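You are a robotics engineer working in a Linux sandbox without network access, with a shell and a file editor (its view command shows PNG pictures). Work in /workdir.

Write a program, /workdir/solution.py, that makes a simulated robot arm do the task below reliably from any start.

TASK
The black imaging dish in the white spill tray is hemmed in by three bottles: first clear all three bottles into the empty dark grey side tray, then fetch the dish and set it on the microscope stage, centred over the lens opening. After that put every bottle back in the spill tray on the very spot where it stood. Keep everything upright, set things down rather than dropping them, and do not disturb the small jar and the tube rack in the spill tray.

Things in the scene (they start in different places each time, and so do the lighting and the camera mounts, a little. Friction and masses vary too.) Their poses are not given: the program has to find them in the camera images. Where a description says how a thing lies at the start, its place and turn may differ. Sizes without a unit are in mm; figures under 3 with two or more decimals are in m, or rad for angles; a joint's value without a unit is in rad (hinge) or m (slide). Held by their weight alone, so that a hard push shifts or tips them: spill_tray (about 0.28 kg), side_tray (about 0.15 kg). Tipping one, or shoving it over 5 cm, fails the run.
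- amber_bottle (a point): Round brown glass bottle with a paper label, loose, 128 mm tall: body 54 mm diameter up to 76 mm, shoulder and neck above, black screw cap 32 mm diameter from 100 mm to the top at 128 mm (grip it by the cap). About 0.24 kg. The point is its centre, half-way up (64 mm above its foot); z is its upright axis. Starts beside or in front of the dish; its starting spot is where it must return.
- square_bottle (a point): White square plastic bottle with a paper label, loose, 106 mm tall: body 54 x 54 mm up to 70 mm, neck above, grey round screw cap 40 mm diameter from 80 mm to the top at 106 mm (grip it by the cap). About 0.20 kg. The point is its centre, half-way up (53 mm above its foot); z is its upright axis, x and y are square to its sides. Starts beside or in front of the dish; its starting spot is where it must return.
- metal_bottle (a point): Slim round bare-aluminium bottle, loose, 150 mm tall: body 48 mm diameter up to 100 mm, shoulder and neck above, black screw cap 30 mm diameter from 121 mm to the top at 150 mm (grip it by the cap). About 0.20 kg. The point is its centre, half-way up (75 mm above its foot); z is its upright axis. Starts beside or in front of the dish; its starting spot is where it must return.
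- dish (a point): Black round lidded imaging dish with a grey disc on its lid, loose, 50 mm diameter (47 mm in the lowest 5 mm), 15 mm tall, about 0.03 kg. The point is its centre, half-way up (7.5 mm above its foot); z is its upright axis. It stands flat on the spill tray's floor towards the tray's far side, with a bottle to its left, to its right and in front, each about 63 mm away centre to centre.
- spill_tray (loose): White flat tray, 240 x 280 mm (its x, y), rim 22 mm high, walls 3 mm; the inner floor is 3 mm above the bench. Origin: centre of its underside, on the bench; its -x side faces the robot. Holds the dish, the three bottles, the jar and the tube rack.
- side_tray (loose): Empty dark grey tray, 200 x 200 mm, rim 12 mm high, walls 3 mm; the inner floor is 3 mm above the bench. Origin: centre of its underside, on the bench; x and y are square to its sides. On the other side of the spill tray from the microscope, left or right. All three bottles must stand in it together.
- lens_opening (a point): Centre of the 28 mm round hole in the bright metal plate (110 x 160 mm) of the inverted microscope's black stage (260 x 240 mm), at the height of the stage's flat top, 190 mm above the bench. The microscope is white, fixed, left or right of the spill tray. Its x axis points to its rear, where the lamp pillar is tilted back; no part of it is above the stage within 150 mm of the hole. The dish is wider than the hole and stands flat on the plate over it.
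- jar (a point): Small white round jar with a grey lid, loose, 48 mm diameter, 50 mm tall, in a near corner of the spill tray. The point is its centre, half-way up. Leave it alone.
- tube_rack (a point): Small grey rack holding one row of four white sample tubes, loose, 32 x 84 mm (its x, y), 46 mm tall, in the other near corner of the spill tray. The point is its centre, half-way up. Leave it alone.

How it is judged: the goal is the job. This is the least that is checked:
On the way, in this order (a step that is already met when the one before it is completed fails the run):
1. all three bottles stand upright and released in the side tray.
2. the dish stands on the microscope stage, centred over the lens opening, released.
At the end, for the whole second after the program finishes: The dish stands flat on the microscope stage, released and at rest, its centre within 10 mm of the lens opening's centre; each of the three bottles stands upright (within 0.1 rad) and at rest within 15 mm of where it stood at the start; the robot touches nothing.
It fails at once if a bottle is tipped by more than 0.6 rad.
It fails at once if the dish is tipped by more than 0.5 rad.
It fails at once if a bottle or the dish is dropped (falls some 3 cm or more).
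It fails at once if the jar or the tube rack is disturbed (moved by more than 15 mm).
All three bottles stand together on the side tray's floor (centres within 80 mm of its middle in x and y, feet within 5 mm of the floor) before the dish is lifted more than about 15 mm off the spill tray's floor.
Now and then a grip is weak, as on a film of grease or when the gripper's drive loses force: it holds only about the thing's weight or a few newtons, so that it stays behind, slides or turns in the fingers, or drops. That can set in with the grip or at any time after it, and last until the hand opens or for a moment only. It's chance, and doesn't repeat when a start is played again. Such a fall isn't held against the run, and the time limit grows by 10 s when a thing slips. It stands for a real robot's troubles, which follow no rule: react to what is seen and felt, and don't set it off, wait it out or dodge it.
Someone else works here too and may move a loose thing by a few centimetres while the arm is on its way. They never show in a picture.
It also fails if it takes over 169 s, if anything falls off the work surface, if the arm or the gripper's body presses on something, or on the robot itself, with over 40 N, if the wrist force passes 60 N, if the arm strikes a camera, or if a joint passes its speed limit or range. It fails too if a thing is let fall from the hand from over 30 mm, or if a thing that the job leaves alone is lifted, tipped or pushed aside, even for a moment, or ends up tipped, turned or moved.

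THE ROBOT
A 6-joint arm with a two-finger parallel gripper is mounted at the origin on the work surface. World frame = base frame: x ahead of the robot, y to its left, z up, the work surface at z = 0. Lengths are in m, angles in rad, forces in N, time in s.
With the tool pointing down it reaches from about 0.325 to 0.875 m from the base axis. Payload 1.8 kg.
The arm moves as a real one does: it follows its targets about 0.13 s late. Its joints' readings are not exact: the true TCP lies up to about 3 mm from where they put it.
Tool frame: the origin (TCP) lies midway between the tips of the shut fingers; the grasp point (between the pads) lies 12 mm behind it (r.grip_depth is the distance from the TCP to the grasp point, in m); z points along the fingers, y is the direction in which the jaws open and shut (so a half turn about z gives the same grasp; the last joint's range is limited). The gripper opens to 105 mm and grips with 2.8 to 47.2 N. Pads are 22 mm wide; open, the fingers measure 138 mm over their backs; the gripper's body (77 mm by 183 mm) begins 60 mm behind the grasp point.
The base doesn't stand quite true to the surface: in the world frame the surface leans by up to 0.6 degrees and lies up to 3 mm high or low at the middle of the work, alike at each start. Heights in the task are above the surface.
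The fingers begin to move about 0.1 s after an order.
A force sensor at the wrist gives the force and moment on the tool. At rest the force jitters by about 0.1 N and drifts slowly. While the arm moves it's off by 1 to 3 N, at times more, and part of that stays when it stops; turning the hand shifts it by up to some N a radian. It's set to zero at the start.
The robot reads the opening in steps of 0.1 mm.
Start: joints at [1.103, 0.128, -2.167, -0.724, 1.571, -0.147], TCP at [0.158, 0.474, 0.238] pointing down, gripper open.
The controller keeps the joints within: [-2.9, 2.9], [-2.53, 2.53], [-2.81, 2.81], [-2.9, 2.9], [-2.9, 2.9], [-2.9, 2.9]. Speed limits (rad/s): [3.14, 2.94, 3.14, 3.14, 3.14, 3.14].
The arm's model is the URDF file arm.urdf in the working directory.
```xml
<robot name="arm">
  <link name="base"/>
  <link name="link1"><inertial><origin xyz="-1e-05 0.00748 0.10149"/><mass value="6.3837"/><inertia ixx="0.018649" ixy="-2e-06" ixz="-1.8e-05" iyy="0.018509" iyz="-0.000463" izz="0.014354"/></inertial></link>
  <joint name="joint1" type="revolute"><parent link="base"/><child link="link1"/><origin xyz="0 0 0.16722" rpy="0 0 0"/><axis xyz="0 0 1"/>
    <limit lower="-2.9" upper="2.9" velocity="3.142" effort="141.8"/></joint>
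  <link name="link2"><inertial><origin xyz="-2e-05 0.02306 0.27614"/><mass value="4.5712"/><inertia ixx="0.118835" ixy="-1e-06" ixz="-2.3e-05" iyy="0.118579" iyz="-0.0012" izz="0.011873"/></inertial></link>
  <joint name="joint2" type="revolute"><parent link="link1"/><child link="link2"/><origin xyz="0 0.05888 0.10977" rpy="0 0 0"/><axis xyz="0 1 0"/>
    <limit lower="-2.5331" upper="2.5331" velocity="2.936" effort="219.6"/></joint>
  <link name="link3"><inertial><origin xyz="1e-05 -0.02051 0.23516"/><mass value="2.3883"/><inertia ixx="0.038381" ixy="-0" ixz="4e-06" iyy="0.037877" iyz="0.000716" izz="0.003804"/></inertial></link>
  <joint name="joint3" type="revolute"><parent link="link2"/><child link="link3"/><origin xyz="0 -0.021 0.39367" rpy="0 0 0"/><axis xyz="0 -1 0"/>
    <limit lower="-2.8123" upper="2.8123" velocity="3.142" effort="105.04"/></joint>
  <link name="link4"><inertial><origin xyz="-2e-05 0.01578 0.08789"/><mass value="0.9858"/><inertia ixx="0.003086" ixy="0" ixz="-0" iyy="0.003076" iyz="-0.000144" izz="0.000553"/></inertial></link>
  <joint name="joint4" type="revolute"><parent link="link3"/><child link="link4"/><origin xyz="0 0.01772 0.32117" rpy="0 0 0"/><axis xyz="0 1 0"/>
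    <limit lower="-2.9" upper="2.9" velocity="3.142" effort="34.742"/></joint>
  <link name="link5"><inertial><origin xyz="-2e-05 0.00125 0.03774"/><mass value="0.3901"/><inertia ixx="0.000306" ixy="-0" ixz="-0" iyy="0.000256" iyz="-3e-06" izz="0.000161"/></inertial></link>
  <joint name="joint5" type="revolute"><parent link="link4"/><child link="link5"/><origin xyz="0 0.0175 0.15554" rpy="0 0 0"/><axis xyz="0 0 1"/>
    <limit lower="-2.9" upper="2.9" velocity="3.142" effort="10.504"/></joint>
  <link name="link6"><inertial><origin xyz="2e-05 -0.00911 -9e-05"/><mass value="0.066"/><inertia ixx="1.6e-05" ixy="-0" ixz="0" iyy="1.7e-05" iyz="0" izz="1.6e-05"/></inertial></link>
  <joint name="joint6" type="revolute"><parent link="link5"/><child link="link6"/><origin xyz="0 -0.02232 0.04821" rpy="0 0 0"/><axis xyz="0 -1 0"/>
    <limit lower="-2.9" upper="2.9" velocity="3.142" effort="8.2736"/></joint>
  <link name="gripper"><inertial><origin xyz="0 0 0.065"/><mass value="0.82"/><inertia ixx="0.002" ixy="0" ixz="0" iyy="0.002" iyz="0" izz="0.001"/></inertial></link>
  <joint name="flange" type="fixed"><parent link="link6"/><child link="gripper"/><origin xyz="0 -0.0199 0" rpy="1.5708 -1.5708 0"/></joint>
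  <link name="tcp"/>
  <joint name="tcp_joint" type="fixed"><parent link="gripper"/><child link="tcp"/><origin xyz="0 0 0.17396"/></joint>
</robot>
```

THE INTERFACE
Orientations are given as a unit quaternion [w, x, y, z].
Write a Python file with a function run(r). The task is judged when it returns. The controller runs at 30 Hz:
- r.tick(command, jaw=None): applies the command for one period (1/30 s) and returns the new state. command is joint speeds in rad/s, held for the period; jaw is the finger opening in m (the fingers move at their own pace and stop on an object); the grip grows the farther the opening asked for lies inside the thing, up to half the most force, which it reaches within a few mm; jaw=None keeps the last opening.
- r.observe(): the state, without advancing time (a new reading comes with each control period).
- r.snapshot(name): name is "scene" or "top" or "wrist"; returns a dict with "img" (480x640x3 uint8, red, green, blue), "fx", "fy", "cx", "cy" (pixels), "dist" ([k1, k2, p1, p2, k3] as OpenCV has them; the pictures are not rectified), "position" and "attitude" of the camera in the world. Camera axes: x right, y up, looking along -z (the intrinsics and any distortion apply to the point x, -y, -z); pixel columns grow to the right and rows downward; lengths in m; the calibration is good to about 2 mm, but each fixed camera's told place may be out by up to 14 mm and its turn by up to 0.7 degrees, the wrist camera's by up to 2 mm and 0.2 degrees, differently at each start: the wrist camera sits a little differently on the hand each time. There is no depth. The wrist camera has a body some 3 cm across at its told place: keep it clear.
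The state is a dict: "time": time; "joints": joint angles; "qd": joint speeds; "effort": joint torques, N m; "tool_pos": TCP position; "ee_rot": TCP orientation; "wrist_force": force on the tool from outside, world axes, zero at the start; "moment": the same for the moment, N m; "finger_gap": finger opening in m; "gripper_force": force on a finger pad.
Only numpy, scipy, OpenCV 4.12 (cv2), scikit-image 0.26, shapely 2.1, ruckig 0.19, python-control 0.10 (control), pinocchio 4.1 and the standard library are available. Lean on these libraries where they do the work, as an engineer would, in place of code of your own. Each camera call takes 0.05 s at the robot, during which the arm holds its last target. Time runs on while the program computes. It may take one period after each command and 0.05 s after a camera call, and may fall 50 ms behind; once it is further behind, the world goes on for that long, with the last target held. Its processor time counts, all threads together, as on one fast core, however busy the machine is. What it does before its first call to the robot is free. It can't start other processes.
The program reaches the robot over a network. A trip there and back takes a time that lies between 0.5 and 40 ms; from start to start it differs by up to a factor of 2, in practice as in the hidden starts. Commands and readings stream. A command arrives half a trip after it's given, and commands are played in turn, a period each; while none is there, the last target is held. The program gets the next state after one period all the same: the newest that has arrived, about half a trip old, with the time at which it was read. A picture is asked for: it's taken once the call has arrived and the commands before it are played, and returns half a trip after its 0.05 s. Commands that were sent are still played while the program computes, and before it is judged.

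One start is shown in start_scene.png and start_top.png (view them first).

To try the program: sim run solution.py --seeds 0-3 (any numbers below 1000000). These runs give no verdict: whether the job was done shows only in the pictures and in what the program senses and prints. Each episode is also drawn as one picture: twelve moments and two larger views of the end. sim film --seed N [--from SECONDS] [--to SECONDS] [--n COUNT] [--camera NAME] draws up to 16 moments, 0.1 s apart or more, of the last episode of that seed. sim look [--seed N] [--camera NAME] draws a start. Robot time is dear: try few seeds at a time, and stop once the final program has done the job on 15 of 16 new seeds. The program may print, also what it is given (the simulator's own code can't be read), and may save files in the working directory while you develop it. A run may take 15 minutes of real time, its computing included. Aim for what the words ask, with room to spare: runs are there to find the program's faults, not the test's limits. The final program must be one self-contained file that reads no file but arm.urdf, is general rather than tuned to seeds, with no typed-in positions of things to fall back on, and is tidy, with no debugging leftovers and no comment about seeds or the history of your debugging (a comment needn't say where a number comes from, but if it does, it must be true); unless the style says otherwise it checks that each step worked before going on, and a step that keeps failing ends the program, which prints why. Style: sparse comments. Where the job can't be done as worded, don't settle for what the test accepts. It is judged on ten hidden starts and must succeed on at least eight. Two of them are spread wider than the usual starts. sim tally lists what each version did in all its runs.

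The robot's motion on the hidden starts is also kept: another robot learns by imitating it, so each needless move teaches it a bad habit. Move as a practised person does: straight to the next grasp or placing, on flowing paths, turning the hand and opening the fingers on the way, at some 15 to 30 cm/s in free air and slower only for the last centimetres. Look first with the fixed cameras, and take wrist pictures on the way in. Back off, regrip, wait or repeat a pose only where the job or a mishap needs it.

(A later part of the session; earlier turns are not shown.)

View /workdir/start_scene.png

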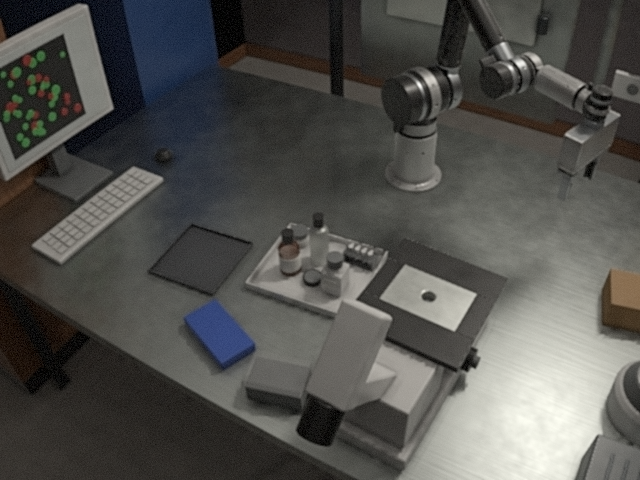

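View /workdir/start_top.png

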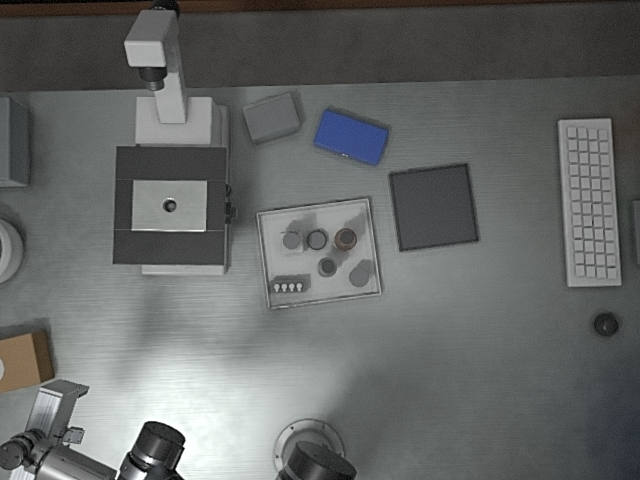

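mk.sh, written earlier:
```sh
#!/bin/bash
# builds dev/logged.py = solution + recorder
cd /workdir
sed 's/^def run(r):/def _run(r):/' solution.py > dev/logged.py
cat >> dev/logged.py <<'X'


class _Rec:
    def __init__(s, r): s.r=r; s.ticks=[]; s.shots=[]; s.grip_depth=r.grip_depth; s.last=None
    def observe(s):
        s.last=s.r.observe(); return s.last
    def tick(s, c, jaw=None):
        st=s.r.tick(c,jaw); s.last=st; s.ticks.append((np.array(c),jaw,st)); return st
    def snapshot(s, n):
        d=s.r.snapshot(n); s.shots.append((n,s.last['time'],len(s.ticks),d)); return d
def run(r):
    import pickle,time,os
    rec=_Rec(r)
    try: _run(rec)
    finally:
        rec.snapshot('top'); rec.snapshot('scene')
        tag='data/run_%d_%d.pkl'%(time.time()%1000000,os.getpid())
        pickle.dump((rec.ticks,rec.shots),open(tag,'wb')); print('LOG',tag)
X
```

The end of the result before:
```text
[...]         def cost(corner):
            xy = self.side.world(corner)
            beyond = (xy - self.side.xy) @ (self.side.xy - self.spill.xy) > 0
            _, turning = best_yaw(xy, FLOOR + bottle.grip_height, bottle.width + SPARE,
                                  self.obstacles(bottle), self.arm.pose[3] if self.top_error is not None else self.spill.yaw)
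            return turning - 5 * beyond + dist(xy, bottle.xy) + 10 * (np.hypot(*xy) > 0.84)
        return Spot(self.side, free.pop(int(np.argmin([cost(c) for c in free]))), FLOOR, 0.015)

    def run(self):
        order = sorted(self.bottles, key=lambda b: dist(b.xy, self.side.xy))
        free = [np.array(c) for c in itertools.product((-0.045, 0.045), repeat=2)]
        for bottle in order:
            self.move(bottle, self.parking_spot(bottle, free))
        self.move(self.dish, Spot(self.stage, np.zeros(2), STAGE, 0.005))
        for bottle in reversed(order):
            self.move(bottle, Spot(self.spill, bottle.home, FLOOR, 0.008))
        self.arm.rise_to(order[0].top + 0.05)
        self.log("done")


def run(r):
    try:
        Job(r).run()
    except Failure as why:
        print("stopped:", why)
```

```bash
cd /workdir && md5sum solution.py && sim run solution.py --seeds 1000-1003 > f0.txt 2>&1; cat f0.txt
```

```text
d29e91f81231466e30f95de8061c2209  solution.py
seed 1000: ran (67.08 s, 0.56 s of it while the program computed)
  peaks (forces smoothed over 0.04 s; joint_speed as a share of its limit): {'wrist_N': 16.06, 'joint_speed': 0.18}; upsets: ['side_tray was moved 30 mm at 1.6 s']
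  printed:
      9.3 s  the square bottle bumped into something
     11.8 s  square bottle placed, 1.5 mm off
     20.4 s  amber bottle placed, 0.9 mm off
     29.2 s  metal bottle placed, 2.1 mm off
     38.0 s  dish placed, 2.9 mm off
     47.5 s  metal bottle placed, 2.4 mm off
     56.5 s  amber bottle placed, 3.0 mm off
     64.5 s  square bottle placed, 2.2 mm off
     65.7 s  done
seed 1001: ran (61.05 s, 0.53 s of it while the program computed)
  peaks (forces smoothed over 0.04 s; joint_speed as a share of its limit): {'wrist_N': 14.83, 'joint_speed': 0.25}; upsets: ['side_tray was moved 31 mm at 6.9 s']
  printed:
      7.2 s  the place for the metal bottle has moved
      9.8 s  metal bottle placed, 3.3 mm off
     18.0 s  square bottle placed, 4.3 mm off
     26.4 s  amber bottle placed, 4.3 mm off
     34.1 s  dish placed, 2.3 mm off
     42.8 s  amber bottle placed, 3.3 mm off
     50.9 s  square bottle placed, 3.6 mm off
     58.4 s  metal bottle placed, 1.3 mm off
     59.7 s  done
seed 1002: ran (57.02 s, 0.57 s of it while the program computed)
  peaks (forces smoothed over 0.04 s; joint_speed as a share of its limit): {'wrist_N': 12.89, 'joint_speed': 0.21}
  printed:
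      8.8 s  amber bottle placed, 1.1 mm off
     16.3 s  square bottle placed, 1.6 mm off
     23.9 s  metal bottle placed, 1.3 mm off
     31.8 s  dish placed, 2.0 mm off
     39.7 s  metal bottle placed, 3.5 mm off
     47.5 s  square bottle placed, 2.9 mm off
     54.4 s  amber bottle placed, 3.7 mm off
     55.7 s  done
seed 1003: ran (69.26 s, 0.49 s of it while the program computed)
  peaks (forces smoothed over 0.04 s; joint_speed as a share of its limit): {'wrist_N': 12.08, 'joint_speed': 0.2}; upsets: ['side_tray was moved 34 mm at 7.2 s']
  printed:
      8.0 s  the place for the amber bottle has moved
     10.8 s  amber bottle placed, 2.8 mm off
     20.2 s  square bottle placed, 3.6 mm off
     29.8 s  metal bottle placed, 2.8 mm off
     38.7 s  dish placed, 2.3 mm off
     48.4 s  metal bottle placed, 2.0 mm off
     58.1 s  square bottle placed, 2.7 mm off
     66.7 s  amber bottle placed, 2.8 mm off
     67.9 s  done
seed 1000 drawn, picture: /workdir/pics/film_49_1000.png
seed 1001 drawn, picture: /workdir/pics/film_49_1001.png
seed 1002 drawn, picture: /workdir/pics/film_49_1002.png
seed 1003 drawn, picture: /workdir/pics/film_49_1003.png
4 run
```

View /workdir/pics/film_49_1000.png

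```bash
cd /workdir && sim film --seed 1000 --from 7.5 --to 12 --n 16
```

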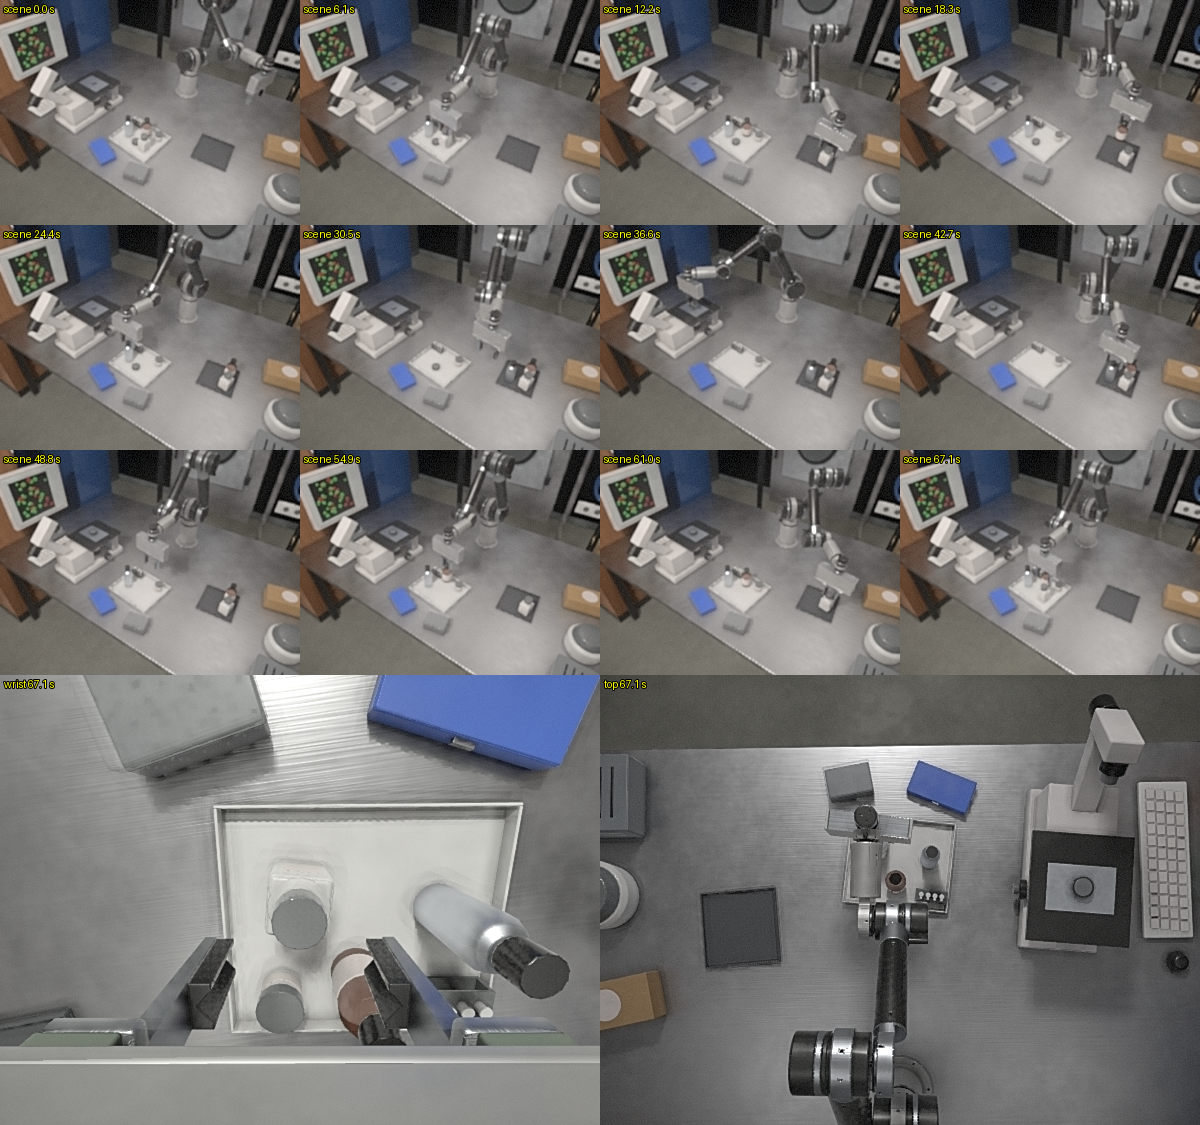

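```text
picture: /workdir/pics/part_2_1000.png
```

View /workdir/pics/part_2_1000.png

```bash
cd /workdir && cat dev/plot.py; cat dev/show.py; cat dev/faults.txt | head -40; dev/mk.sh; sim run dev/logged.py --seeds 1000 | tee o.txt
```

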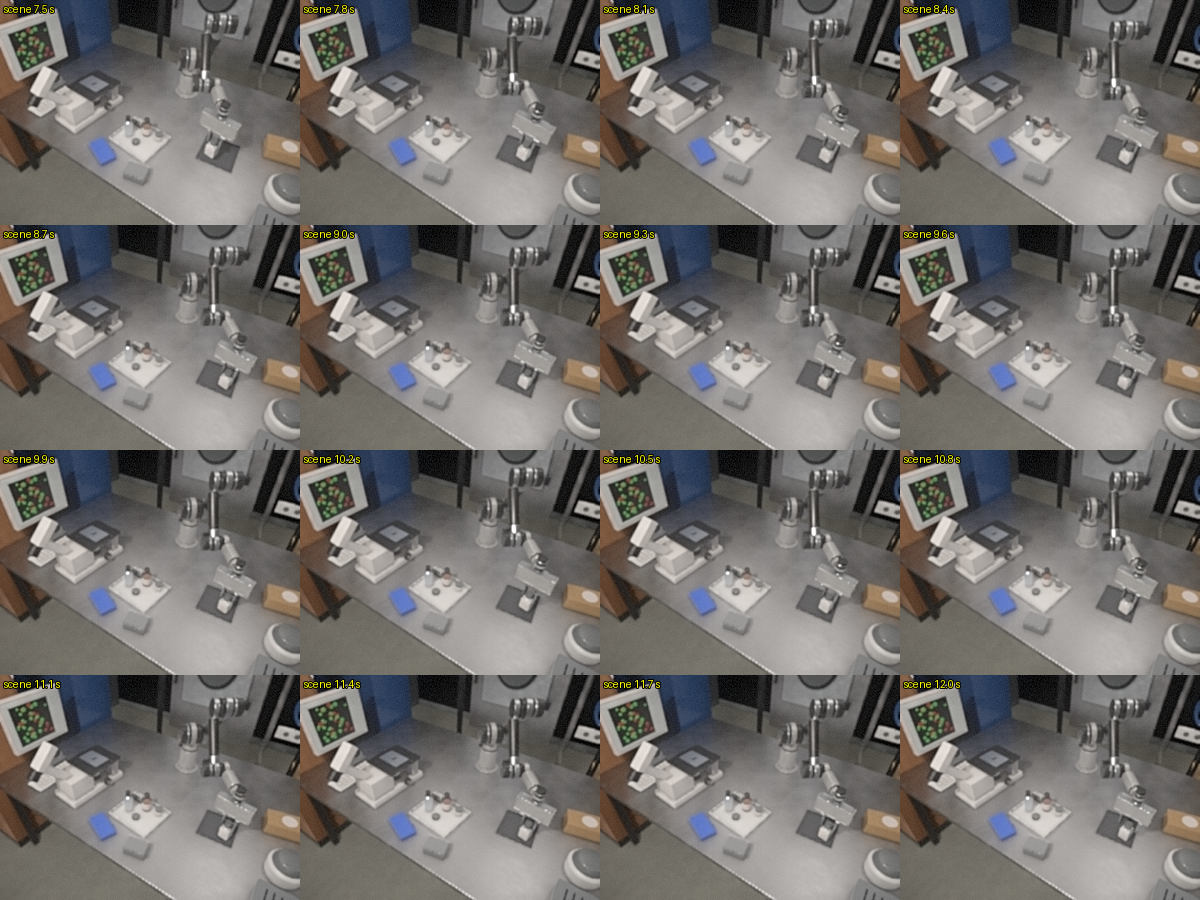

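```text
import sys,pickle,cv2,numpy as np,pinocchio as pin
ticks,shots=pickle.load(open(sys.argv[1],'rb'))
t0,t1=(float(sys.argv[2]),float(sys.argv[3])) if len(sys.argv)>3 else (0,1e9)
m=pin.buildModelFromUrdf('arm.urdf');da=m.createData();q=ticks[0][2]['joints'].copy();C=[]
for c,j,s in ticks:
    q+=c/30;pin.framesForwardKinematics(m,da,q);C.append(da.oMf[m.getFrameId('tcp')].translation.copy())
C=np.array(C);g=lambda k:np.array([s[k] for _,_,s in ticks]);T=g('time');P=g('tool_pos');F=g('wrist_force');M=g('moment')
k=(T>=t0)&(T<=t1)
V=np.r_[0,np.linalg.norm(np.diff(P,axis=0),axis=1)/np.maximum(np.diff(T),1e-3)]
rows=[('z cmd/act',np.c_[C[:,2],P[:,2]]),('speed',V[:,None]),('force xyz',F),('moment',M),('gap',g('finger_gap')[:,None]),('grip',g('gripper_force')[:,None])]
W,H=1800,200;im=np.full((H*len(rows),W,3),255,np.uint8);a,b=T[k][0],T[k][-1];X=lambda t:((t-a)/(b-a)*(W-70)+60)
for i,(n,Y) in enumerate(rows):
    Y=Y[k];lo,hi=Y.min(),Y.max()+1e-9
    if n=='force xyz': lo,hi=max(lo,-10),min(hi,12)
    for t in np.arange(np.ceil(a),b): 
        cv2.line(im,(int(X(t)),i*H),(int(X(t)),i*H+H),(230,230,230));cv2.putText(im,'%d'%t,(int(X(t)),i*H+H-2),0,0.35,(0,0,0))
    for y in np.linspace(lo,hi,5):
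        yy=int(i*H+H-15-(y-lo)/(hi-lo)*(H-30));cv2.line(im,(60,yy),(W,yy),(230,230,230));cv2.putText(im,'%.3f'%y,(0,yy),0,0.4,(0,0,0))
    for c,col in zip(Y.T,[(0,0,255),(0,150,0),(255,0,0)]):
        cv2.polylines(im,[np.c_[X(T[k]),i*H+H-15-(np.clip(c,lo,hi)-lo)/(hi-lo)*(H-30)].astype(np.int32)],False,col,1,cv2.LINE_AA)
    cv2.putText(im,n,(70,i*H+15),0,0.5,(0,0,0))
for n,t,_,_ in shots:
    if a<=t<=b: cv2.circle(im,(int(X(t)),H+5),3,(0,0,0),-1)
cv2.imwrite('pics/p.png',im)
if len(sys.argv)>4:
    for i in np.where(k)[0]: print('%.3f'%T[i],C[i].round(4),P[i].round(4),F[i].round(1),'%.4f %.1f'%(ticks[i][2]['finger_gap'],ticks[i][2]['gripper_force']))
import sys,pickle,cv2,numpy as np
ticks,shots=pickle.load(open(sys.argv[1],'rb'))
names=sys.argv[2].split(',') if len(sys.argv)>2 else ['wrist']
t0,t1=(float(sys.argv[3]),float(sys.argv[4])) if len(sys.argv)>3 else (0,1e9)
ims=[]
for n,t,k,d in shots:
    if n in names and t0<=t<=t1:
        im=d['img'].copy();cv2.putText(im,'%.1f'%t,(5,25),0,0.8,(255,255,0),2);ims.append(im[:420])
ims=ims[:12]
while len(ims)%3: ims.append(0*ims[0])
cv2.imwrite('pics/z.png',np.vstack([np.hstack(ims[i:i+3]) for i in range(0,len(ims),3)])[...,::-1])

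class _Faulty(_Rec):
    PLAN={}
    n=0;on=False;t0=None;fired=False
    def tick(s,c,jaw=None):
        st=s.last
        if not s.on and st['gripper_force']>15 and jaw is not None and jaw<st['finger_gap']:
            s.on=True;s.n+=1;s.p0=st['tool_pos'].copy();s.g0=st['finger_gap'];s.t0=None
        if s.on and jaw>s.g0: s.on=False
        f=s.PLAN.get(s.n) if s.on else None
        j=jaw
        if f:
            kind,when,dur=f
            if s.t0 is None and np.linalg.norm(st['tool_pos']-s.p0)>=when: s.t0=st['time'];print('   FAULT',f,'at %.1f'%s.t0)
            if kind=='open' and s.t0 is not None and st['time']-s.t0<dur: j=s.g0+(0.0006 if s.g0<.045 else 0.004)
        st=_Rec.tick(s,c,j)
        if f and s.t0 is not None:
            st=dict(st)
            if kind=='weak': st['gripper_force']=min(st['gripper_force'],10) if st['time']-s.t0>.2 else st['gripper_force']
            elif st['finger_gap']>s.g0-.002 and jaw<s.g0: st['gripper_force']=23.6;st['finger_gap']=s.g0
        return st
_Rec0=_Rec
_reach=Job.reach_for
_N=[0];_NUDGE={}
def _r(self,thing):
    _N[0]+=1
    if _N[0] in _NUDGE: thing.xy=thing.xy+_NUDGE[_N[0]];print('   FAULT estimate off',thing.name)
    return _reach(self,thing)
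Job.reach_for=_r
seed 1000: ran (73.16 s, 1.11 s of it while the program computed)
  peaks (forces smoothed over 0.04 s; joint_speed as a share of its limit): {'wrist_N': 16.11, 'joint_speed': 0.2}; upsets: ['side_tray was moved 30 mm at 1.6 s']
  printed:
      9.3 s  the square bottle bumped into something
     11.8 s  square bottle placed, 1.6 mm off
     20.4 s  amber bottle placed, 0.8 mm off
     29.2 s  metal bottle placed, 2.0 mm off
     33.2 s  the grip on the dish has gone weak
     39.6 s  dish placed, 3.1 mm off
     49.2 s  metal bottle placed, 2.8 mm off
     58.1 s  amber bottle placed, 3.3 mm off
     66.1 s  square bottle placed, 2.3 mm off
     67.4 s  done
    AUDIT mm amber 3.5(0.9) squar 2.5(0.9) metal 3.1(1.0) jar 1.4(0.7) rack 0.1(0.9) tray 0.1(0.7) dish 2.3(1.0)
    LOG data/run_223812_30232.pkl
seed 1000 drawn, picture: /workdir/pics/film_50_1000.png
1 run
```

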